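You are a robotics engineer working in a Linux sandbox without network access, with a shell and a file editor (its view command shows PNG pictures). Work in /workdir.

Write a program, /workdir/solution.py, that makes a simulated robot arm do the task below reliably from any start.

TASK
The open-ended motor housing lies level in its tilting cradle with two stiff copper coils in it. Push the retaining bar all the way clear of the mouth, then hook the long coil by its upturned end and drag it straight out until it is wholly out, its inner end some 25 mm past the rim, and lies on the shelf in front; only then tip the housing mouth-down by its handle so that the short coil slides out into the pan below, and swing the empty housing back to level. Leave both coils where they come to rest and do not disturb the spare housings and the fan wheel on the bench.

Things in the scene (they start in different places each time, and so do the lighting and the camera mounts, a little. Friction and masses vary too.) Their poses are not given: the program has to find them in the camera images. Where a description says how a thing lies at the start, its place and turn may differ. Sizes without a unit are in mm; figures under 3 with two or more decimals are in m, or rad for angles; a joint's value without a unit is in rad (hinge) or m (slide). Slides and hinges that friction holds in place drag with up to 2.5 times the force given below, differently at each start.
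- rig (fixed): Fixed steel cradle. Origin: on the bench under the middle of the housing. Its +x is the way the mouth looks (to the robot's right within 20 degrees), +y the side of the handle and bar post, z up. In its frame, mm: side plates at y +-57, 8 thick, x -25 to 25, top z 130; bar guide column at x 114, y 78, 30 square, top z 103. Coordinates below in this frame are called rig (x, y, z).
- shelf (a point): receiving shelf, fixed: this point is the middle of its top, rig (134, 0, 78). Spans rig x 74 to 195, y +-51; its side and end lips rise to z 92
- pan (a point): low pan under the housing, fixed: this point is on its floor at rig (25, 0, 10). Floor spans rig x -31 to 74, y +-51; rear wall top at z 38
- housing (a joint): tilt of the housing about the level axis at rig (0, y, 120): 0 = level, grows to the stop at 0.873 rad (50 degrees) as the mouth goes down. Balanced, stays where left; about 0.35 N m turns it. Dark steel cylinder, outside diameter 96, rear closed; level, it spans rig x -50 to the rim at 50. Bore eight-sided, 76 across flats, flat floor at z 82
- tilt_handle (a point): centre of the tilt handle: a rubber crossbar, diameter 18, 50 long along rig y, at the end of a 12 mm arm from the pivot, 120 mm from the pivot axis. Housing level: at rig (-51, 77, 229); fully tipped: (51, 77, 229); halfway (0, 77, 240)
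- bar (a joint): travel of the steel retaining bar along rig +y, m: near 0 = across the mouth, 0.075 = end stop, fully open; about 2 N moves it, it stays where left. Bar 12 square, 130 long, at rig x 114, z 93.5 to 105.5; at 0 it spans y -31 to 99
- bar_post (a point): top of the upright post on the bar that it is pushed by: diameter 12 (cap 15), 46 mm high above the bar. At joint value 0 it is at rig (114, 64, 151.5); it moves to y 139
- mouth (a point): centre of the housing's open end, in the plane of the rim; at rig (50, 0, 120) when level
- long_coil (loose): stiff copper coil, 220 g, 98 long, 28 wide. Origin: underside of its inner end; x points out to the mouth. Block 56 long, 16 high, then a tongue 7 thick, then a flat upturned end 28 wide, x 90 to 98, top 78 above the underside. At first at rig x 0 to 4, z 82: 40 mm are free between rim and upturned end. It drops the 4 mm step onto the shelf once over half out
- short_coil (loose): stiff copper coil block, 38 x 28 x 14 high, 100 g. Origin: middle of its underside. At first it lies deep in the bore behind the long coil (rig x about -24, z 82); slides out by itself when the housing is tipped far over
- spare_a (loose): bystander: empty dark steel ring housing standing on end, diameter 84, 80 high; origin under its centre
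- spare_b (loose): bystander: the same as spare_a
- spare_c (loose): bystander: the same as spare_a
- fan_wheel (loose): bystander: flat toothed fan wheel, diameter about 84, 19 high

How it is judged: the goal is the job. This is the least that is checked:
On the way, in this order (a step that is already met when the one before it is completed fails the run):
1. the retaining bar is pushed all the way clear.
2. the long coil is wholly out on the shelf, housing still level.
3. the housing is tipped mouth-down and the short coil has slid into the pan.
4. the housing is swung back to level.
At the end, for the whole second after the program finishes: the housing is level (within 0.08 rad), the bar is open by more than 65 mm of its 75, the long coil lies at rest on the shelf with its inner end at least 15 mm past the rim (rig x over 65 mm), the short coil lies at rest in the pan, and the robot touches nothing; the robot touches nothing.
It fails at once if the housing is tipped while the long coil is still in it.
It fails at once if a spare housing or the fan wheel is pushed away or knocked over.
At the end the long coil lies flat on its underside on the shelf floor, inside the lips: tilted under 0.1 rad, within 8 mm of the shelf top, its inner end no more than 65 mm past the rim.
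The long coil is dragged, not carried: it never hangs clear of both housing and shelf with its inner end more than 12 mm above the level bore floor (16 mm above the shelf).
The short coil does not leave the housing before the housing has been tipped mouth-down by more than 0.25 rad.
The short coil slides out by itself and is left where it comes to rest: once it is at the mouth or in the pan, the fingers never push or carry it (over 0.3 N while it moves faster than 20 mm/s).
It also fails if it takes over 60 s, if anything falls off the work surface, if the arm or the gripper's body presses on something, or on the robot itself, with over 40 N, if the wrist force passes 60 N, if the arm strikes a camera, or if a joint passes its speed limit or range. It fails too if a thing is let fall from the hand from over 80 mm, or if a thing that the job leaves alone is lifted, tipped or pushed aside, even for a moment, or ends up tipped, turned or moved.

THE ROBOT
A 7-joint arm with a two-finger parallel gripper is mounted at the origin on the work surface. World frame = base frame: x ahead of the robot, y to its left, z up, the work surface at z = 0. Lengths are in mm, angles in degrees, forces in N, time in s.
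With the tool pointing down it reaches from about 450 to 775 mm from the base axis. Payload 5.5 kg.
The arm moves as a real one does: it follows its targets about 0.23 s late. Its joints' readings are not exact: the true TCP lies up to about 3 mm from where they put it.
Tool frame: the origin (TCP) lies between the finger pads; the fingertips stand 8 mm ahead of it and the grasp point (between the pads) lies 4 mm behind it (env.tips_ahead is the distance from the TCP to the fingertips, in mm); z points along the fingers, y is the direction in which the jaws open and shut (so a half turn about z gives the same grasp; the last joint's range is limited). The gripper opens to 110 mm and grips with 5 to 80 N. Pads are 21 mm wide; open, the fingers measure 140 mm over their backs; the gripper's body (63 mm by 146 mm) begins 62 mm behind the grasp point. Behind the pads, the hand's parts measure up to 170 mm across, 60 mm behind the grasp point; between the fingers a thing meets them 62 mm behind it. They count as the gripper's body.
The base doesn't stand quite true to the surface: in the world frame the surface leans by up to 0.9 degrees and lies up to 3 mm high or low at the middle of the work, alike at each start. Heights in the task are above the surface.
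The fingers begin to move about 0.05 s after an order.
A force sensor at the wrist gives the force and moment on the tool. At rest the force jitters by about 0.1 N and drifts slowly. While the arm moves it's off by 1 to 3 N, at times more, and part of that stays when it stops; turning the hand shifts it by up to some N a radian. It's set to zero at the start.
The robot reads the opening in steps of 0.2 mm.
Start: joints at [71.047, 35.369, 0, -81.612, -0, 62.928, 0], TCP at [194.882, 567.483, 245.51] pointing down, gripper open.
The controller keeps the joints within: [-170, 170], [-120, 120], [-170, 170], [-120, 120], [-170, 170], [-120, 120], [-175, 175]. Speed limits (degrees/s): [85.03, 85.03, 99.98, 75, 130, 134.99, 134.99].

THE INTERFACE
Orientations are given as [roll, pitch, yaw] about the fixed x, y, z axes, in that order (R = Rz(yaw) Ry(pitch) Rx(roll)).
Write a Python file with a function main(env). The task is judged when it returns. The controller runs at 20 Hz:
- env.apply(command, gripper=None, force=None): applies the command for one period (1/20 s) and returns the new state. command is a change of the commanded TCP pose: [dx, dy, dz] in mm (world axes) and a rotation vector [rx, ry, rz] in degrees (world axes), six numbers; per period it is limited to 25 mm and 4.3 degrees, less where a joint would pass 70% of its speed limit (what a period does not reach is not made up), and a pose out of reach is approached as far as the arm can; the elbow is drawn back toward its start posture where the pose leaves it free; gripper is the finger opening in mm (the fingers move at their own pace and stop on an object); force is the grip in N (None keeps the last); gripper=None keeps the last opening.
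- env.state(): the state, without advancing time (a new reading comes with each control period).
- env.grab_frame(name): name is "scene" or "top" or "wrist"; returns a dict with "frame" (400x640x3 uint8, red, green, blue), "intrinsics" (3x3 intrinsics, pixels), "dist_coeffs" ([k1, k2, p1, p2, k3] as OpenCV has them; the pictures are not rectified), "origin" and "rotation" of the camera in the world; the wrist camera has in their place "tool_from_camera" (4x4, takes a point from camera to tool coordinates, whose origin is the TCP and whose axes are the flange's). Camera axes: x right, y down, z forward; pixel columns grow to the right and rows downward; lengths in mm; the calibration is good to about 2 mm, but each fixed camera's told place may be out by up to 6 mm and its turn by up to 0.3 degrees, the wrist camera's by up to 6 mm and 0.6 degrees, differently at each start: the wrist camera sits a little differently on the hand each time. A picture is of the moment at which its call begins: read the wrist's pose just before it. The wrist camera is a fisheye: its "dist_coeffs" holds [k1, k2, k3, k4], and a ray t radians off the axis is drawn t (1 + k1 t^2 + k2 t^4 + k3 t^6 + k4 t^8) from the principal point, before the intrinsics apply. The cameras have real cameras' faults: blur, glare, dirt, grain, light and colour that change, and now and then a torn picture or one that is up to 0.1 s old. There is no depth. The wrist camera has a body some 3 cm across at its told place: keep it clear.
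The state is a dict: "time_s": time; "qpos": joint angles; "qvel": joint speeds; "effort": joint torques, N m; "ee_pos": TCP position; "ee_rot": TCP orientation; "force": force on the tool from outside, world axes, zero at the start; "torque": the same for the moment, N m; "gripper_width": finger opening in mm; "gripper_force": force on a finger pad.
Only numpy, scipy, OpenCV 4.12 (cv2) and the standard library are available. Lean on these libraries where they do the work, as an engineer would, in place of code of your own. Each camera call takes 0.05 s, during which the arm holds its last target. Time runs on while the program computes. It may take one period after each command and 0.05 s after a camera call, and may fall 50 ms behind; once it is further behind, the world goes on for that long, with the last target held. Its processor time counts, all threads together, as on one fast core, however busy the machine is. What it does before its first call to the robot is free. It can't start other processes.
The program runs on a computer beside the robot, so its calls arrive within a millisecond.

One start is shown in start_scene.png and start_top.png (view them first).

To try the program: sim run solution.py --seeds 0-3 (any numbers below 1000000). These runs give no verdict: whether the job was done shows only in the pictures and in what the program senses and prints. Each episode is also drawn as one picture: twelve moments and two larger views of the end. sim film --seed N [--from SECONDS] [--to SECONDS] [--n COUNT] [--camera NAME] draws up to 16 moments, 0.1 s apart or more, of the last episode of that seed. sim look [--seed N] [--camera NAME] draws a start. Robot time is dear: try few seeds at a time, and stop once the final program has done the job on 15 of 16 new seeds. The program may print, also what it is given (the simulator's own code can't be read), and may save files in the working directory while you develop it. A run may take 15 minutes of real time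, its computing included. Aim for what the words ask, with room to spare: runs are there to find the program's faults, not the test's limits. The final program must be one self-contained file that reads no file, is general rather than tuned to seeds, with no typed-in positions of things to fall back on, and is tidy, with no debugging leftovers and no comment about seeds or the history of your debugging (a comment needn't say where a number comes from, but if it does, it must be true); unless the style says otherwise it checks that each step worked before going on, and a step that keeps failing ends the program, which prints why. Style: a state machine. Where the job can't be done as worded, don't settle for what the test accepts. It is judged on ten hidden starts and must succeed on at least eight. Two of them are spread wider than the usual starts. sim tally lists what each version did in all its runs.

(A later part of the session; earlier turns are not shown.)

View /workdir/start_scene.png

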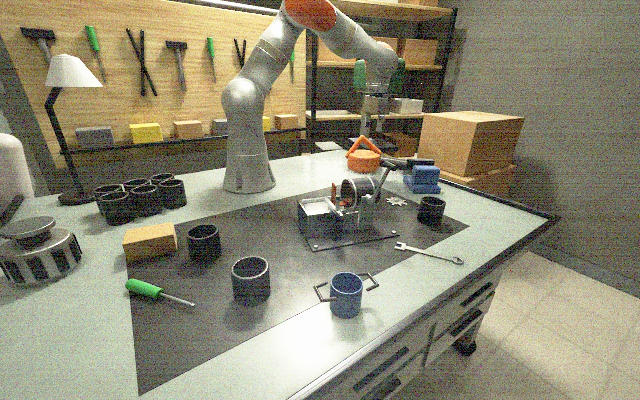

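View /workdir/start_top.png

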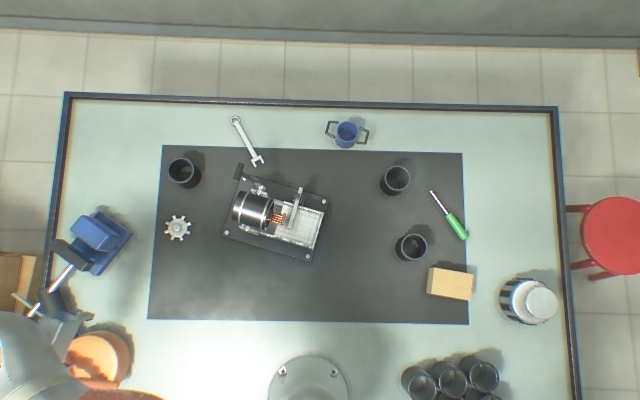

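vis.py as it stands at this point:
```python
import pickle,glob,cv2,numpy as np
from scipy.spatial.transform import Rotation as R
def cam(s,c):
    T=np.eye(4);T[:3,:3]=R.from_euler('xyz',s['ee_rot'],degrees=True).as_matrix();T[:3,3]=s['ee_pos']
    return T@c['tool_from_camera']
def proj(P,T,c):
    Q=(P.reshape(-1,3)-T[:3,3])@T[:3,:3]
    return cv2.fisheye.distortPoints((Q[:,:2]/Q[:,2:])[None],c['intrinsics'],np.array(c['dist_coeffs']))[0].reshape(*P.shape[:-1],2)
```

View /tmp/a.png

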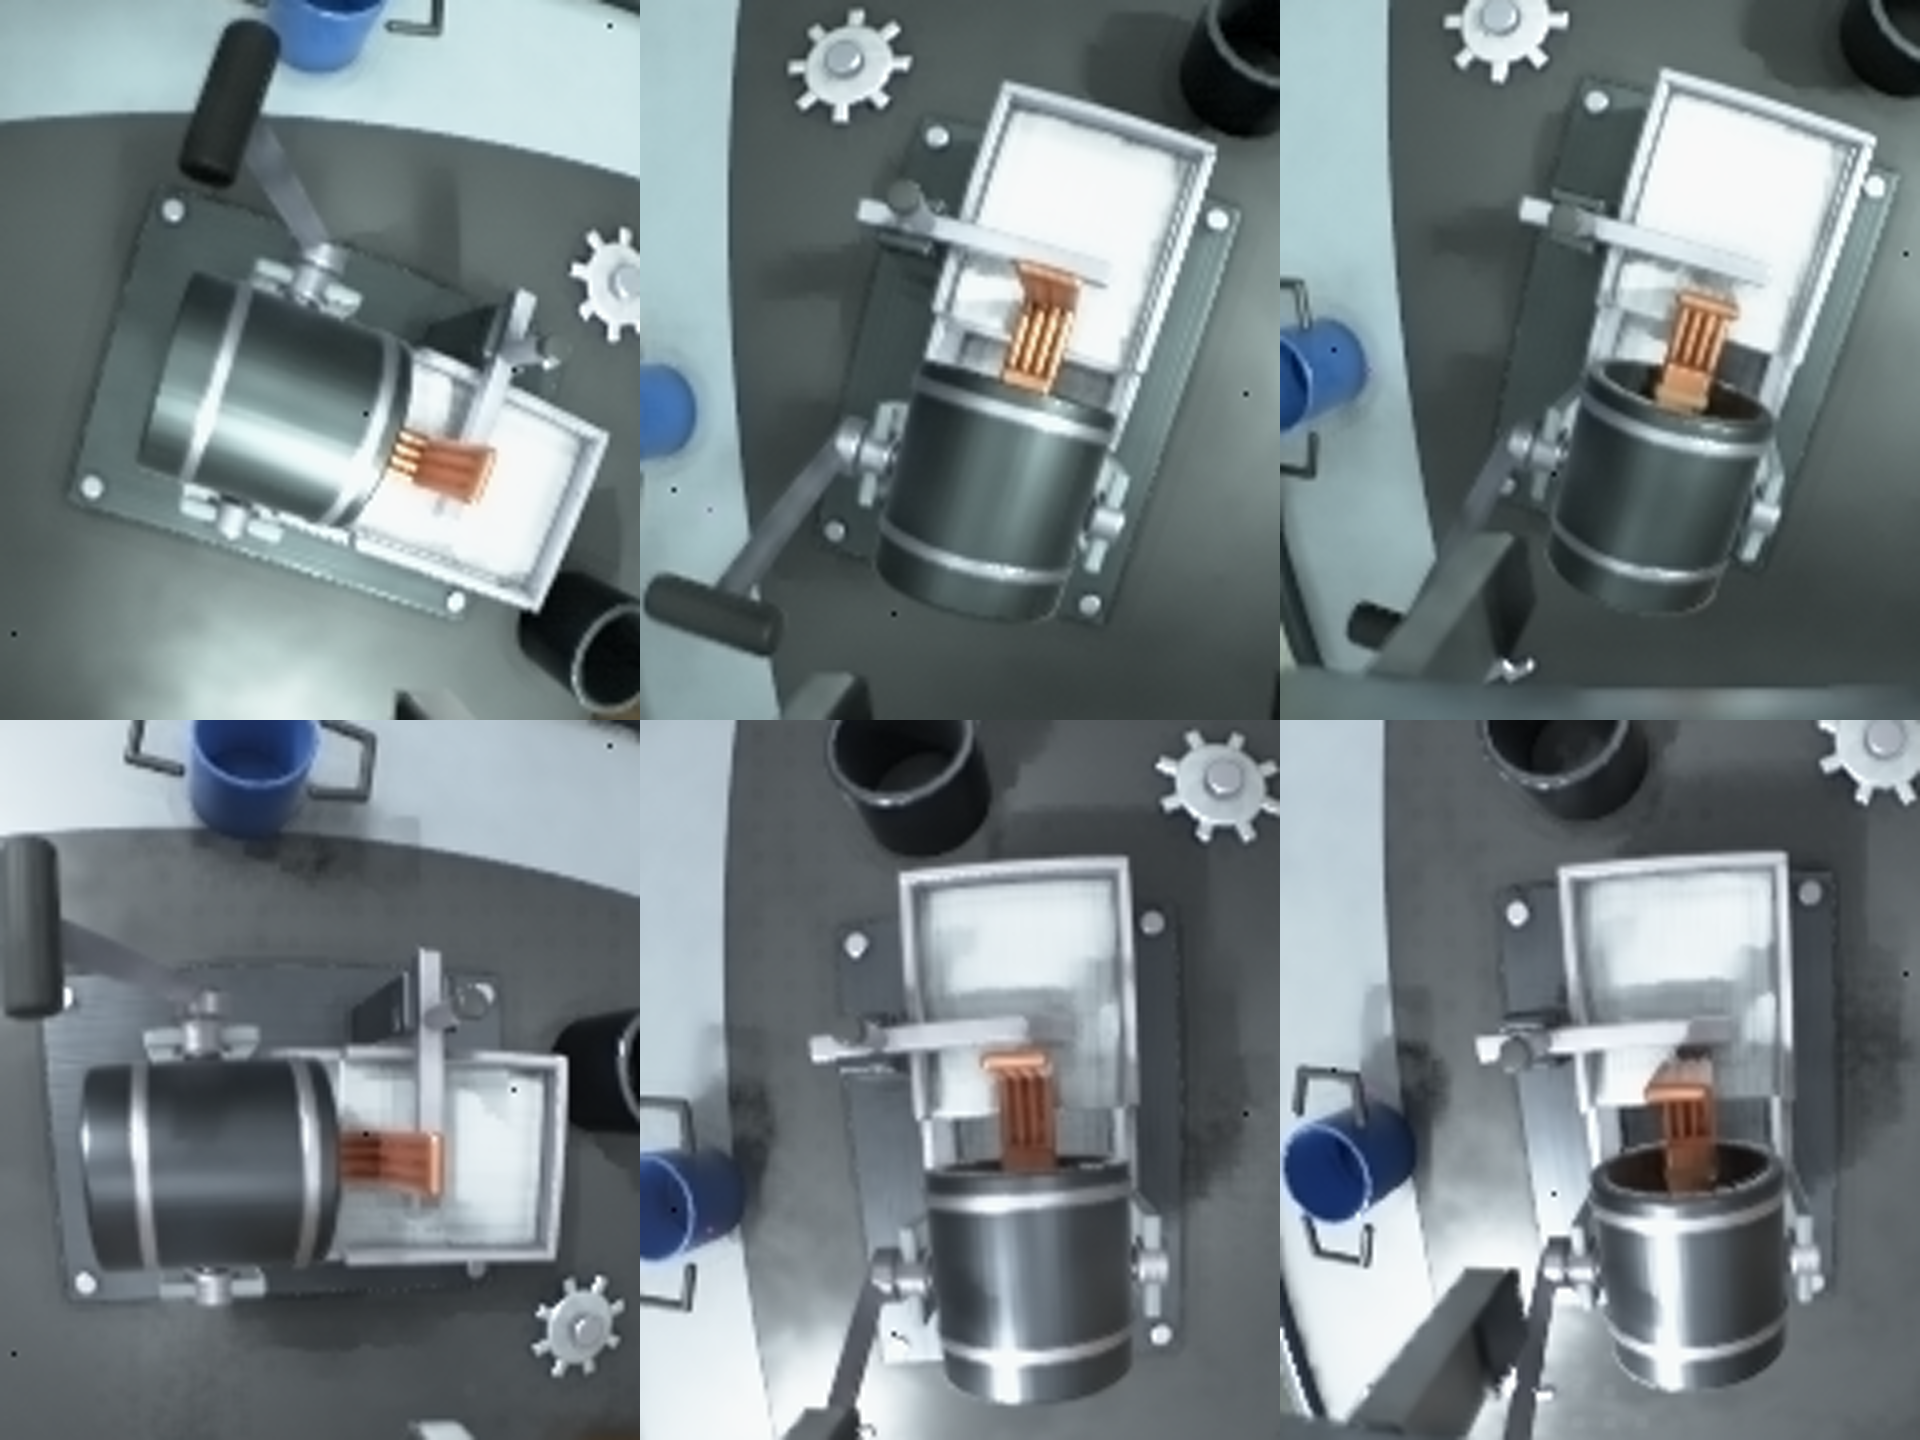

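```bash
cd /workdir; cat > ba0.py <<'E'
from vis import *
from scipy.optimize import least_squares
D=[pickle.load(open(f,'rb')) for f in sorted(glob.glob('data/w_*'))]
crop={1:(275,45),2:(215,50),3:(210,85)}
obs={(0,1):dict(RL=(173,210),RR=(91,486),FR=(457,601),CL=(608,432),CR=(538,611),H=(229,102),P=(540,352)),
(0,2):dict(FL=(937,136),FR=(1217,218),RL=(834,531),RR=(1091,604),CL=(1003,82),CR=(1216,148),H=(712,613),P=(906,194)),
(0,3):dict(FL=(1596,101),FR=(1876,186),CL=(1663,69),CR=(1875,134),P=(1572,220)),
(1,1):dict(RR=(85,1283),CL=(567,1055),CR=(558,1260),H=(30,927),P=(470,1005)),
(1,2):dict(FL=(856,944),FR=(1152,922),RR=(1161,1335),CL=(899,873),CR=(1128,856),P=(880,1030)),
(1,3):dict(FL=(1517,912),FR=(1809,892),CL=(1558,867),CR=(1787,852),P=(1516,1053))}
def T6(p):
    T=np.eye(4);T[:3,:3]=R.from_euler('xyz',p[3:],degrees=True).as_matrix();T[:3,3]=p[:3];return T
def model(g,k):
    return dict(RL=(g[0],g[2],g[4]),RR=(g[0],g[3],g[4]),FL=(g[1],g[2],g[4]),FR=(g[1],g[3],g[4]),CL=(g[5],g[6],92),CR=(g[5],-g[6],92),H=(-51,77,229),P=(114,64+g[7+k],151.5))
def P(x,k,i,pts):
    s,c=D[k]['w'][i][1];q=x[9+12*k:21+12*k];Tr=T6(q[:6])
    return proj(np.array(pts,float)@Tr[:3,:3].T+Tr[:3,3],cam(s,c)@T6(q[6:]),c)
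def res(x):
    r=[]
    for (k,i),o in obs.items():
        m=model(x,k);uv=(np.array(list(o.values()))-[640*(i-1),720*k]+.5)/4-.5+crop[i]
        r+=list((P(x,k,i,[m[n] for n in o])-uv).ravel()/.4)
    for k in (0,1):
        q=x[9+12*k:21+12*k];r+=list(q[6:9]/3)+list(q[9:]/.3)+list(q[3:5]/.5)+[q[2]/3]
    return np.array(r)
x=np.r_[-80,190,100,-80,10,195,51,0,0, 620,-50,0,0,0,-105,np.zeros(6), 580,-30,0,0,0,-90,np.zeros(6)]
o=least_squares(res,x,loss='soft_l1');x=o.x;np.set_printoptions(precision=2,suppress=True)
print(x[:9],x[9:21],x[21:],o.fun*.4,sep='\n')
out=[]
for k in (0,1):
  for i,(x0,y0) in crop.items():
    im=np.mean([w[1]['frame'] for w in D[k]['w'][i]],0).astype(np.uint8)[...,::-1]
    im=cv2.resize(im[y0:y0+180,x0:x0+160],None,fx=4,fy=4,interpolation=cv2.INTER_CUBIC)
    a=np.linspace(0,np.pi,20)
    L=[np.c_[0*a+xx,48*np.cos(a),120+48*np.sin(a)] for xx in (-50,-30,40,50)]+[np.linspace(p,q,12) for p,q in (((74,51,92),(195,51,92)),((74,-51,92),(195,-51,92)),((195,-51,92),(195,51,92)),((74,-51,78),(74,51,78)),((114,-31,105.5),(114,99,105.5)),((-51,52,229),(-51,102,229)),((96,-14,160),(96,14,160)))]
    for p in (P(x,k,i,np.vstack(L))-(x0,y0)+.5)*4-.5: cv2.circle(im,tuple(np.round(p).astype(int)),1,(0,255,0),-1)
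    out.append(im)
cv2.imwrite('/tmp/a.png',np.vstack([np.hstack(out[:3]),np.hstack(out[3:])]))
E
python3 ba0.py
```

View /tmp/a.png

```text
[-79.46 191.03 105.86 -79.5   14.24 201.8   57.17   1.84   3.56]
[ 586.52  -36.63   -3.36   -0.29    0.25 -107.03    0.64    2.11   -2.21
    0.16   -0.03    0.09]
[567.69  -8.29   0.33  -0.05   0.1  -86.95  -0.45   0.82   0.62   0.2
   0.13  -0.22]
[-0.12 -0.08 -0.    0.23 -0.02 -0.06 -0.03  0.25 -0.2  -0.18 -0.05 -0.05
  3.1  -0.02 -0.19  0.08 -0.04 -0.01  0.08 -0.04 -0.4   0.21 -0.09 -0.2
  0.28 -0.71  0.21 -0.54  0.33  1.04  0.07 -0.02 -0.19 -0.11 -0.19 -0.24
  0.45  0.4  -0.38  0.37  0.35 -0.03 -0.01  0.19 -0.64 -0.5  -0.15 -0.02
  0.35  0.13 -0.06 -0.06  0.02 -0.1  -0.02 -0.03 -0.11  0.06 -0.08  0.18
 -7.65 -0.28  0.14  0.07  0.39 -0.02  0.12  0.03 -0.08 -0.12  0.35  0.26
  0.09  0.28 -0.3   0.21 -0.05  0.12 -0.23  0.2  -0.45 -0.06  0.11  0.08
  0.27  0.17 -0.29 -0.04  0.08  0.04]
```

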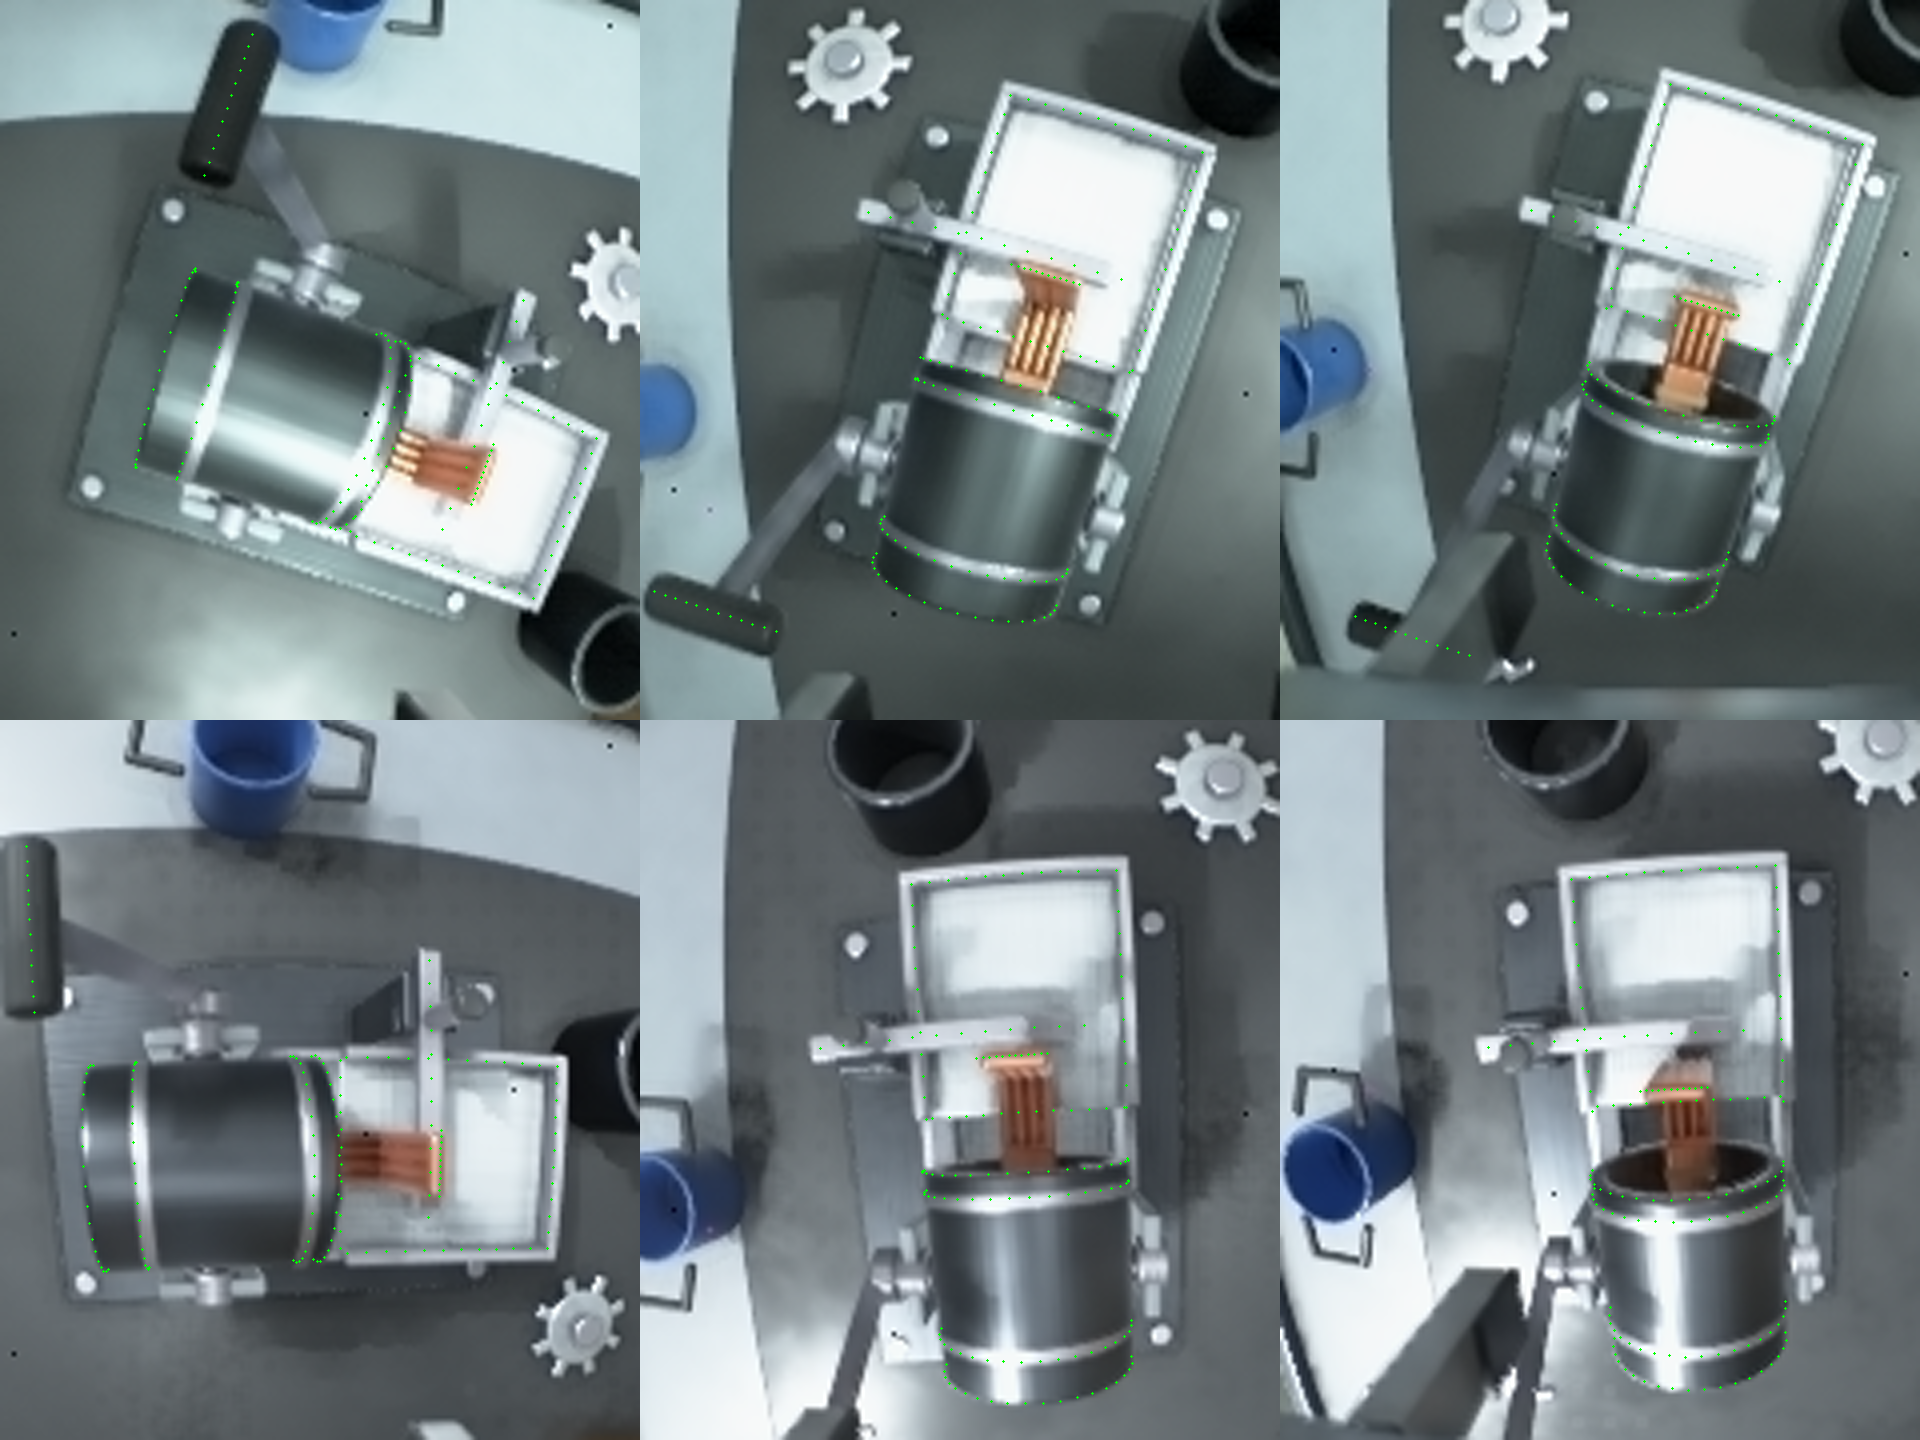

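```bash
cd /workdir; cat > solution.py <<'E'
"""Empty the motor housing: open the bar, drag the long coil out, tip the short one out.

The rig is found roughly by the top camera and then measured from two wrist-camera
views a quarter turn apart, which also corrects the wrist camera's mounting.  Every
move is planned in the rig's frame.  Units: mm, degrees, N, s.
"""
import cv2
import numpy as np
from scipy.ndimage import gaussian_filter1d
from scipy.optimize import least_squares
from scipy.spatial.transform import Rotation

cv2.setNumThreads(1)

# ---- The rig, in its own frame -------------------------------------------------------
PIVOT_Z = 120.0
HOUSING_RADIUS = 48.0
RING_X = (-28.0, 38.5)                  # bright bands round the housing
LIP_X, LIP_Y, LIP_Z = 201.0, 57.0, 92.0  # outer top edge of the shelf's lips
BOLT_Z = 13.0
BOLTS = np.array([(x, y, BOLT_Z) for x in (-80.0, 191.0) for y in (-80.0, 106.0)])
POST_X, POST_Y, POST_RADIUS, BAR_TRAVEL = 114.0, 64.0, 6.0, 75.0
HANDLE_REACH, HANDLE_RADIUS, HANDLE_LEAN, FULL_TILT = 120.0, 9.0, 25.0, 50.0
COIL_HOOK_X = 90.0                      # from the long coil's inner end to its upturned end
COIL_GOAL_X = 76.0                      # where its inner end is to lie
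RIG_YAW, RIG_YAW_SPAN = -90.0, 34.0     # directions of the mouth that are searched

# ---- The hand ------------------------------------------------------------------------
PERIOD = 0.05
PAD_HALF_WIDTH = 10.5
CAMERA_OFFSET = 82.0                    # from the tool axis to the wrist camera
HAND_ROW = 235                          # the hand hides the wrist picture below this row
JAWS_ALONG_X, JAWS_ALONG_Y = -90.0, 180.0   # hand yaw in the rig's frame
CLEAR_Z = 285.0                         # TCP height that clears the whole rig
MOUTH_CLEAR_Z = 195.0                   # the same in front of the mouth
REACH_MIDDLE = (560.0, 0.0)
BUMP_FORCE = 15.0

TRIES = 3
TIME_LIMIT = 57.0


class StepFailed(Exception):
    """A step did not do what it was meant to."""


# ---- Geometry ------------------------------------------------------------------------
def pose(position, angles):
    """4x4 pose from a position and roll, pitch, yaw."""
    matrix = np.eye(4)
    matrix[:3, :3] = Rotation.from_euler("xyz", angles, degrees=True).as_matrix()
    matrix[:3, 3] = position
    return matrix


def transform(matrix, points):
    return np.asarray(points, float) @ matrix[:3, :3].T + matrix[:3, 3]


def plane_grid(xs, ys, z):
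    """Points of a level plane, indexed [x, y]."""
    x, y = np.meshgrid(xs, ys, indexing="ij")
    return np.stack([x, y, np.full(x.shape, z)], -1)


def ring_points(angles):
    """Points on both bands of the level housing, and the bands' tangents there."""
    sin, cos = np.sin(np.radians(angles)), np.cos(np.radians(angles))
    points = [np.c_[0 * sin + x, HOUSING_RADIUS * sin, PIVOT_Z + HOUSING_RADIUS * cos]
              for x in RING_X]
    return np.vstack(points), np.tile(np.c_[0 * sin, cos, -sin], (len(RING_X), 1))


def lip_points(step):
    """Points on the outer edge of the shelf's lips, and the outward normals there."""
    rows = [(x, -LIP_Y, LIP_Z, 0, -1, 0) for x in np.arange(LIP_X - 6, 85, -step)]
    rows += [(x, LIP_Y, LIP_Z, 0, 1, 0) for x in np.arange(LIP_X - 6, 138, -step)]
    rows += [(LIP_X, y, LIP_Z, 1, 0, 0) for y in np.arange(-48, 49, step)]
    rows = np.array(rows, float)
    return rows[:, :3], rows[:, 3:]


# ---- Vision --------------------------------------------------------------------------
class View:
    """A picture taken with the arm at rest, and the camera that took it."""

    def __init__(self, env, name):
        state = env.state()
        shots = [env.grab_frame(name) for _ in range(3)]
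        shot = shots[0]
        # The median of three frames drops a torn one and lessens the grain.
        a, b, c = (s["frame"] for s in shots)
        self.rgb = np.maximum(np.minimum(a, b), np.minimum(np.maximum(a, b), c)).astype(np.float32)
        self.gray = self.rgb.mean(axis=2)
        self.intrinsics = np.asarray(shot["intrinsics"], float)
        self.distortion = np.asarray(shot["dist_coeffs"], float)
        self.on_wrist = name == "wrist"
        if self.on_wrist:
            self.camera = pose(state["ee_pos"], state["ee_rot"]) @ shot["tool_from_camera"]
        else:
            self.camera = pose(shot["origin"], shot["rotation"])

    def place(self, rig, mount):
        """Refer the view to a frame `rig`, with a correction `mount` to the camera's pose."""
        self.from_rig = np.linalg.inv(self.camera @ mount) @ rig
        return self

    def eye(self):
        return np.linalg.inv(self.from_rig)[:3, 3]

    def project(self, points):
        local = transform(self.from_rig, points)
        rays = local.reshape(1, -1, 3)
        if self.on_wrist:
            pixels = cv2.fisheye.distortPoints(rays[..., :2] / np.maximum(rays[..., 2:], 1.0),
                                               self.intrinsics, self.distortion)
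        else:
            pixels = cv2.projectPoints(rays, np.zeros(3), np.zeros(3),
                                       self.intrinsics, self.distortion)[0]
        return pixels.reshape(*local.shape[:-1], 2)

    def sample(self, image, points):
        """Values of `image` at a two-dimensional array of points."""
        return cv2.remap(image, self.project(points).astype(np.float32), None,
                         cv2.INTER_LINEAR, borderMode=cv2.BORDER_REPLICATE)

    def copper(self):
        """How coppery each pixel is: about 0 for steel, above 0.2 for copper."""
        rgb = cv2.GaussianBlur(self.rgb, (0, 0), 0.7)
        middle = rgb[60:HAND_ROW, 220:420].reshape(-1, 3)
        cast = np.median((middle + 1) / (middle.mean(axis=1, keepdims=True) + 1), axis=0)
        red, green, blue = cv2.split(rgb / cast.astype(np.float32))
        return (red - (green + blue) / 2) / (red + 15)


def band_pass(image, fine, coarse):
    return cv2.GaussianBlur(image, (0, 0), fine) - cv2.GaussianBlur(image, (0, 0), coarse)


def search_rig(view):
    """Slide the rig's pattern of light and dark over the bench: (x, y, yaw), score to 1."""
    cell, margin = 3.0, 80
    xs, ys = np.arange(360 - margin * cell, 760 + margin * cell, cell), \
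        np.arange(-300 - margin * cell, 360 + margin * cell, cell)
    view.place(np.eye(4), np.eye(4))
    lips, outward = lip_points(12.0)
    rings = ring_points(np.arange(-30, 31, 12))[0]
    along, across = np.array([10.0, 0, 0]), np.array([0, 10.0, 0])
    layers = [
        (LIP_Z, lips - 4 * outward, lips + 6 * outward),
        (rings[:, 2].mean(), rings, np.vstack([rings - along, rings + along])),
        (BOLT_Z, BOLTS, np.vstack([BOLTS + d for d in (along, -along, across, -across)])),
    ]
    maps = []
    for z, _, _ in layers:
        detail = band_pass(view.sample(view.gray, plane_grid(xs, ys, z)), 0.7, 3.0)
        spread = np.sqrt(cv2.GaussianBlur(detail ** 2, (0, 0), 12.0)) + 1.5
        maps.append(np.tanh(detail / spread))
    rows, columns = len(xs) - 2 * margin, len(ys) - 2 * margin
    best, best_score = None, -np.inf
    for yaw in RIG_YAW + np.arange(-RIG_YAW_SPAN, RIG_YAW_SPAN + 1, 2.0):
        turn = pose((0, 0, 0), (0, 0, yaw))
        score = np.zeros((rows, columns), np.float32)
        for image, (_, light, dark) in zip(maps, layers):
            for points, sign in ((light, 1), (dark, -1)):
                weight = sign / (2 * len(layers) * len(points))
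                for i, j in margin + np.rint(transform(turn, points)[:, :2] / cell).astype(int):
                    score += weight * image[i:i + rows, j:j + columns]
        i, j = np.unravel_index(score.argmax(), score.shape)
        if score[i, j] > best_score:
            best, best_score = np.array([xs[i + margin], ys[j + margin], yaw]), score[i, j]
    return best, float(best_score)


def find_lines(view, points, normals, reach, is_band):
    """Look along each normal for a light band or a light-to-dark edge: offsets, found."""
    step = 0.25
    offsets = np.arange(-reach - 8, reach + 8.1, step)
    profiles = view.sample(view.gray, points[:, None] + offsets[:, None] * normals[:, None])
    order, width = (2, 2.2 / step) if is_band else (1, 1.2 / step)
    response = -gaussian_filter1d(profiles, width, axis=1, order=order) * width ** order
    near = np.abs(offsets) <= reach
    shift = offsets[near][response[:, near].argmax(axis=1)]
    return shift, (response[:, near].max(axis=1) > 2.0) & (np.abs(shift) < reach)


def match_features(view, reach):
    """Rig features seen in a placed view: rows of point, pixel and weighted pixel normal."""
    lips, outward = lip_points(6.0)
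    facing = np.einsum("ij,ij->i", view.eye() - lips, outward) < 0
    lips, outward = lips[facing], outward[facing]
    rings, ring_tangents = ring_points(np.arange(-45, 46, 7.5))
    lines = [(lips, outward, np.cross(outward, (0, 0, 1)), False),
             (rings, np.tile((1.0, 0, 0), (len(rings), 1)), ring_tangents, True)]
    matches = [np.empty((0, 7))]
    for points, normals, tangents, is_band in lines:
        if len(points):
            shift, found = find_lines(view, points, normals, reach, is_band)
            tangent = view.project(points + tangents) - view.project(points)
            normal = tangent[:, ::-1] * (1, -1) / np.linalg.norm(tangent, axis=1, keepdims=True)
            pixels = view.project(points + shift[:, None] * normals)
            matches.append(np.c_[points, pixels, normal][found])
    step = 0.5
    offsets = np.arange(-reach - 12, reach + 12.1, step)
    near = np.abs(offsets) <= reach
    for bolt in BOLTS:
        grid = plane_grid(bolt[0] + offsets, bolt[1] + offsets, BOLT_Z)
        blob = band_pass(view.sample(view.gray, grid), 3.5 / step, 6.0 / step)[np.ix_(near, near)]
        peak = np.unravel_index(blob.argmax(), blob.shape)
        if blob[peak] > 3.0 and 0 < min(peak) and max(peak) < len(blob) - 1:
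            pixel = view.project(grid[np.ix_(near, near)][peak])
            matches.append([np.r_[bolt, pixel, normal] for normal in 2.5 * np.eye(2)])
    matches = np.vstack(matches)
    return matches[matches[:, 4] < HAND_ROW]


def fit_rig(views, guess):
    """Fit the rig's pose and the wrist camera's mounting error to wrist views.

    Returns both poses and, for each view, the number of features that agree with them.
    """
    def unpack(p):
        return pose(p[:3], (0, 0, 0)) @ pose((0, 0, 0), (p[3], p[4], 0)) \
            @ pose((0, 0, 0), (0, 0, p[5])), pose(p[6:9], p[9:])

    def errors(p, matches):
        rig, mount = unpack(p)
        return [((view.place(rig, mount).project(m[:, :3]) - m[:, 3:5]) * m[:, 5:]).sum(axis=1)
                for view, m in zip(views, matches)]

    # Height and lean of the bench and the camera's mounting error are known to be small.
    firmness = 1 / np.array([np.inf, np.inf, 4, 0.8, 0.8, np.inf, 5, 5, 5, 0.6, 0.6, 0.6])
    p = np.r_[guess[:2], 0, 0, 0, guess[2], np.zeros(6)]
    for reach in (10.0, 5.0, 3.0):
        matches = [match_features(view.place(*unpack(p)), reach) for view in views]
        if min(len(m) for m in matches) < 15:
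            raise StepFailed("too little of the rig is visible")
        p = least_squares(lambda q: np.concatenate(errors(q, matches) + [q * firmness]), p,
                          loss="cauchy", f_scale=reach / 5, x_scale="jac", max_nfev=15,
                          ftol=1e-4).x
    return (*unpack(p), [int((np.abs(e) < 0.7).sum()) for e in errors(p, matches)])


def measure_tilt(view):
    """Tilt of the housing from its bands, in degrees, near level."""
    rings = ring_points(np.arange(-45, 46, 5.0))[0] - (0, 0, PIVOT_Z)
    tilts = np.arange(-10, 25, 0.5)
    points = np.array([transform(pose((0, 0, PIVOT_Z), (0, t, 0)), rings) for t in tilts])
    return float(tilts[view.sample(band_pass(view.gray, 1.0, 3.0), points).mean(axis=1).argmax()])


def measure_long_coil(view):
    """Rig x of the long coil's inner end, seen from above the shelf; None if not seen."""
    xs = np.arange(54.0, 190.0, 0.5)
    copper = view.sample(view.copper(), plane_grid(xs, np.arange(-9.0, 10.0), 94.0)).mean(axis=1)
    level = np.percentile(copper, 70)
    if level < 0.12:
        return None
    runs = cv2.connectedComponents((copper > level / 2).astype(np.uint8)[None])[1][0]
    longest = np.bincount(runs)[1:].argmax() + 1
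    return float(xs[runs == longest][0])


# ---- Motion --------------------------------------------------------------------------
class Arm:
    """Moves of the downward-pointing hand, given in a working frame."""

    def __init__(self, env):
        self.env = env
        self.frame = np.eye(4)
        self.state = env.state()
        self.target = np.array(self.state["ee_pos"], float)
        self.attitude = Rotation.from_euler("xyz", self.state["ee_rot"], degrees=True)
        self.opening = None

    def position(self):
        return transform(np.linalg.inv(self.frame), self.state["ee_pos"])

    def goal(self):
        return transform(np.linalg.inv(self.frame), self.target)

    def force(self):
        return np.asarray(self.state["force"]) @ self.frame[:3, :3]

    def step(self, point, turn=(0.0, 0.0, 0.0)):
        """One control period towards `point`, turning by the rotation vector `turn`."""
        target = transform(self.frame, point)
        self.state = self.env.apply(np.r_[target - self.target, turn], gripper=self.opening)
        self.target = target
        self.attitude = Rotation.from_rotvec(turn, degrees=True) * self.attitude

    def wait(self, seconds):
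        for _ in range(round(seconds / PERIOD)):
            self.step(self.goal())

    def yield_to_contact(self):
        """Drop the part of the command that the lagging arm has not yet carried out."""
        self.step(self.position())

    def check_bump(self, rest_force):
        if np.linalg.norm(self.force() - rest_force) > BUMP_FORCE:
            self.yield_to_contact()
            raise StepFailed(f"the hand met something at {np.round(self.position())}")

    def move(self, point, yaw=None, speed=250.0, settle=True):
        """Straight, eased move with peak speed `speed`; stops if the hand meets something."""
        start, rest_force = self.goal(), self.force()
        path, turn = np.asarray(point, float) - start, np.zeros(3)
        if yaw is not None:
            wanted = Rotation.from_matrix((self.frame @ pose((0, 0, 0), (180, 0, yaw)))[:3, :3])
            turn = (wanted * self.attitude.inv()).as_rotvec(degrees=True)
        duration = np.pi / 2 * max(np.linalg.norm(path) / speed, np.linalg.norm(turn) / 75.0, 0.15)
        shares = (1 - np.cos(np.linspace(0, np.pi, int(duration / PERIOD) + 2))) / 2
        for before, share in zip(shares, shares[1:]):
            self.step(start + share * path, (share - before) * turn)
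            self.check_bump(rest_force)
        if settle:
            self.settle(rest_force)

    def settle(self, rest_force):
        """Wait for the arm to arrive, making up any command that the controller cut short."""
        point, attitude = self.goal(), self.attitude
        for _ in range(3):
            for _ in range(16):
                actual = Rotation.from_euler("xyz", self.state["ee_rot"], degrees=True)
                turn = (attitude * actual.inv()).as_rotvec(degrees=True)
                if np.linalg.norm(self.position() - point) < 0.6 and np.linalg.norm(turn) < 0.3:
                    return
                self.step(point)
                self.check_bump(rest_force)
            start = self.position()
            self.target, self.attitude = transform(self.frame, start), actual
            for share in np.linspace(0.1, 1, 10):
                self.step(start + share * (point - start), turn / 10)
        raise StepFailed(f"the arm cannot reach {np.round(point)}")

    def rise(self, z):
        x, y, now = self.goal()
        if now < z:
            self.move((x, y, z), settle=False)

    def push(self, path, start, slow_from, end, speed, axis):
        """Push along `path(s)` until a stop is felt; True if one was, before `end`.

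        From `slow_from` on the hand creeps, and a stop shows as a rise in force above the
        drag felt so far.  Any large force ends the push too.
        """
        rest_force, direction = self.force(), np.sign(end - start)
        s, rate, drags = start, 0.0, [0.0]
        while (end - s) * direction > 0:
            fast_left = max((slow_from - s) * direction, 0.0)
            rate = min(rate + 8.0, speed, 8.0 + 3.0 * fast_left)
            s += direction * rate * PERIOD
            self.step(path(s))
            load = rest_force - self.force()
            resistance = direction * load[axis]
            if fast_left > 0:
                drags.append(resistance)
            felt_stop = fast_left == 0 and resistance > np.median(drags[-15:]) + 7.0
            if felt_stop or np.linalg.norm(load) > 28.0:
                self.yield_to_contact()
                return True
        return False


# ---- The job -------------------------------------------------------------------------
class Job:
    """State machine: each state does one step, checks it and returns the next state."""

    BAR_OPENING = 40.0
    HANDLE_OPENING = 32.0
    HANDLE_Y = 60.0             # on the crossbar, beside the arm that carries it

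    def __init__(self, env):
        self.env = env
        self.arm = Arm(env)
        self.guess = None
        self.rig = self.mount = None

    def run(self):
        state, failures = self.search, {}
        while state is not None:
            name = state.__name__
            try:
                state = state()
            except StepFailed as problem:
                failures[name] = failures.get(name, 0) + 1
                print(f"{name}: {problem}")
                self.withdraw()
                if failures[name] >= TRIES:
                    print(f"Giving up: {name} keeps failing.")
                    return
            if state is not None and self.arm.state["time_s"] > TIME_LIMIT:
                print(f"Giving up: out of time before {state.__name__}.")
                return
        print("Done.")

    def withdraw(self):
        try:
            self.arm.rise(CLEAR_Z)
        except StepFailed as problem:
            print(f"withdraw: {problem}")

    def look(self, x, y, yaw):
        """A wrist view with the camera above (x, y) of the working frame."""
        offset = CAMERA_OFFSET * np.array([np.cos(np.radians(yaw)), np.sin(np.radians(yaw))])
        self.arm.rise(CLEAR_Z)
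        self.arm.move((x + offset[0], y + offset[1], CLEAR_Z), yaw, speed=400.0)
        self.arm.wait(0.15)
        view = View(self.env, "wrist")
        return view if self.rig is None else view.place(self.rig, self.mount)

    def take_guess(self, guess):
        self.guess = guess
        self.arm.frame = pose((guess[0], guess[1], 0), (0, 0, guess[2]))

    def search(self):
        """Choose where the wrist camera looks first."""
        guess, score = search_rig(View(self.env, "top"))
        print(f"top camera: rig at {guess}, score {score:.2f}")
        self.arm.rise(CLEAR_Z + 20)
        self.take_guess(guess if score > 0.35 else np.r_[REACH_MIDDLE, RIG_YAW])
        return self.locate

    def locate(self):
        """Measure the rig's pose and the wrist camera's mounting."""
        for _ in range(3):
            self.arm.opening = 110.0
            first = self.look(70, 20, JAWS_ALONG_X)
            guess, score = search_rig(first)
            print(f"wrist camera: rig at {guess}, score {score:.2f}")
            if score < 0.3:
                raise StepFailed("the wrist camera does not see the rig")
            moved = np.linalg.norm(guess[:2] - self.guess[:2])
            self.take_guess(guess)
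            if moved < 35:
                break
        second = self.look(90, 0, JAWS_ALONG_Y)
        rig, mount, agreeing = fit_rig([first, second], self.guess)
        print(f"rig at {np.round(rig[:3, 3], 1)}, features that agree: {agreeing}")
        if min(agreeing) < 30:
            raise StepFailed("the rig's model does not fit the pictures")
        self.rig, self.mount, self.arm.frame = rig, mount, rig
        return self.open_bar

    def open_bar(self):
        """Straddle the post and push it with one pad to the bar's end stop."""
        arm, z = self.arm, 134.0
        start = POST_Y + 3
        stop = POST_Y + BAR_TRAVEL - POST_RADIUS + self.BAR_OPENING / 2
        arm.opening = self.BAR_OPENING
        arm.move((POST_X, start, 175), JAWS_ALONG_Y)
        arm.move((POST_X, start, z), speed=90.0)
        stopped = arm.push(lambda y: (POST_X, y, z), start, stop - 4, stop + 9, 60.0, axis=1)
        short_by = stop - arm.position()[1]
        print(f"bar: stop felt {stopped}, {short_by:.1f} mm before its expected place")
        arm.move(arm.goal() - (0, 8, 0), settle=False)
        if not stopped or short_by > 6:
            raise StepFailed("the bar did not reach its end stop")
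        arm.rise(MOUTH_CLEAR_Z)
        return self.drag_long_coil

    def drag_long_coil(self):
        """Lower the shut fingers behind the upturned end and draw it along the shelf."""
        arm, z = self.arm, 118.0
        start, end = 71.0, COIL_GOAL_X + COIL_HOOK_X - PAD_HALF_WIDTH
        arm.opening = 2.0
        arm.move((start, 0, MOUTH_CLEAR_Z), JAWS_ALONG_Y)
        arm.move((start, 0, z), speed=90.0)
        arm.move((end, 0, z), speed=50.0)
        arm.move((end - 8, 0, z), settle=False)
        arm.opening = 2.0
        inner_end = measure_long_coil(self.look(90, 0, JAWS_ALONG_Y))
        print(f"long coil: inner end at rig x {inner_end}")
        if inner_end is None or inner_end < 70:
            raise StepFailed("the long coil is not wholly on the shelf")
        return self.tip

    def handle_pose(self, x):
        """TCP point that holds the handle between the pads when the TCP is at rig x."""
        return x, self.HANDLE_Y, PIVOT_Z + np.sqrt(HANDLE_REACH ** 2 - min(abs(x), 55) ** 2) - 3

    def swing(self, direction):
        """Push the straddled handle to its stop; returns how far short of it the push ended."""
        slack = self.HANDLE_OPENING / 2 - HANDLE_RADIUS
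        stop = direction * (HANDLE_REACH * np.sin(np.radians(HANDLE_LEAN)) + slack)
        stopped = self.arm.push(self.handle_pose, self.arm.goal()[0], stop - 4 * direction,
                                stop + 6 * direction, 60.0, axis=0)
        short_by = direction * (stop - self.arm.position()[0])
        print(f"handle: stop felt {stopped}, {short_by:.1f} mm before its expected place")
        self.arm.move(self.arm.goal() - (direction * slack, 0, 0), settle=False)
        return stopped, short_by

    def tip(self):
        arm = self.arm
        grip = self.handle_pose(-HANDLE_REACH * np.sin(np.radians(HANDLE_LEAN)))
        arm.opening = self.HANDLE_OPENING
        arm.move((*grip[:2], CLEAR_Z - 10), JAWS_ALONG_X)
        arm.move(grip, speed=90.0)
        stopped, short_by = self.swing(+1)
        arm.wait(1.0)
        return self.level

    def level(self):
        stopped, short_by = self.swing(-1)
        self.arm.rise(CLEAR_Z)
        view = self.look(90, 0, JAWS_ALONG_Y)
        print(measure_tilt(view), measure_long_coil(view))
        self.look(150, 0, JAWS_ALONG_Y)
        self.look(220, 0, JAWS_ALONG_Y)
        return None


def main(env):
    Job(env).run()
E
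cat > off.py <<'E'
import pickle,glob,time,numpy as np,cv2
from solution import *
np.set_printoptions(precision=2,suppress=True)
class Fake:
    def __init__(s,st,fr): s.st=st;s.fr=list(fr)
    def state(s): return s.st
    def grab_frame(s,n): return s.fr.pop(0)
if __name__=='__main__':
  for f in sorted(glob.glob('data/start_*')):
    d=pickle.load(open(f,'rb'));t=time.time();print(f,search_rig(View(Fake(d['state'],d['top']),'top')),time.time()-t)
  for f in sorted(glob.glob('data/w_*')):
    d=pickle.load(open(f,'rb'));V=[View(Fake(w[0][0],[x[1] for x in w]),'wrist') for w in d['w']]
    for v in V: t=time.time();g=search_rig(v);print(g,time.time()-t)
    for vs in (V[1:3],V[:1]+V[3:],V):
        t=time.time();r,m,n=fit_rig(vs,g[0]);print(r[:3,3],Rotation.from_matrix(r[:3,:3]).as_euler('xyz',degrees=True),m[:3,3],n,time.time()-t,measure_tilt(vs[1]))
E
python3 off.py
```

```text
data/start_347999.pkl (array([ 528.,    3., -100.]), 0.6993516087532043) 0.16449260711669922
data/start_351193.pkl (array([540., 195., -72.]), 0.6714208722114563) 0.13913631439208984
data/start_352247.pkl (array([ 576.,  -39., -106.]), 0.6787734627723694) 0.1398913860321045
data/start_358149.pkl (array([ 462.,  -18., -108.]), 0.3166198134422302) 0.13405108451843262
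data/start_361152.pkl (array([597.,  69., -98.]), 0.7597980499267578) 0.1478559970855713
data/start_361557.pkl (array([453., 117., -80.]), 0.7081682682037354) 0.13744807243347168
data/start_362620.pkl (array([ 486.,  147., -108.]), 0.7228953242301941) 0.13597750663757324
data/start_368712.pkl (array([ 603.,  -57., -110.]), 0.7202593684196472) 0.13390517234802246
data/start_375649.pkl (array([564., -15., -86.]), 0.7405499219894409) 0.1356656551361084
data/start_383149.pkl (array([477., 120., -78.]), 0.7100000977516174) 0.12786602973937988
data/start_387994.pkl (array([ 462.,  105., -104.]), 0.6479112505912781) 0.11824440956115723
data/start_388317.pkl (array([543., 126., -94.]), 0.7254746556282043) 0.1304783821105957
(array([ 588.,  -36., -108.]), 0.6528348326683044) 0.06421375274658203
(array([ 588.,  -36., -108.]), 0.6480252146720886) 0.05825161933898926
(array([ 588.,  -39., -108.]), 0.6824450492858887) 0.05735468864440918
(array([ 585.,  -39., -106.]), 0.6282343864440918) 0.05918145179748535
[586.12 -37.36  -1.54] [  -0.1     0.37 -106.91] [ 1.32  1.04 -3.4 ] [74, 77] 0.04575061798095703 0.0
[585.9  -36.98  -1.49] [  -0.31    0.38 -106.84] [ 1.51  0.89 -3.2 ] [76, 76] 0.04287075996398926 0.0
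[585.98 -36.93  -1.63] [  -0.19    0.35 -106.65] [ 0.82  1.18 -3.1 ] [77, 74, 76, 76] 0.06796455383300781 0.0
(array([570.,  -9., -88.]), 0.6353767514228821) 0.06818962097167969
(array([567.,  -9., -88.]), 0.7086294889450073) 0.059224605560302734
(array([570.,  -9., -88.]), 0.7151132225990295) 0.058615684509277344
(array([570.,  -9., -88.]), 0.64403235912323) 0.05810880661010742
[567.94  -9.05   0.73] [  0.2    0.14 -87.24] [ 0.13 -1.11  0.83] [74, 75] 0.048279523849487305 0.0
[567.38  -8.58   1.18] [  0.     0.32 -87.16] [ 0.03 -0.53  2.03] [74, 61] 0.042375802993774414 0.0
[567.98  -8.39   1.01] [  0.3    0.23 -86.95] [-0.59 -0.52  1.61] [72, 76, 74, 60] 0.07420969009399414 0.0
```

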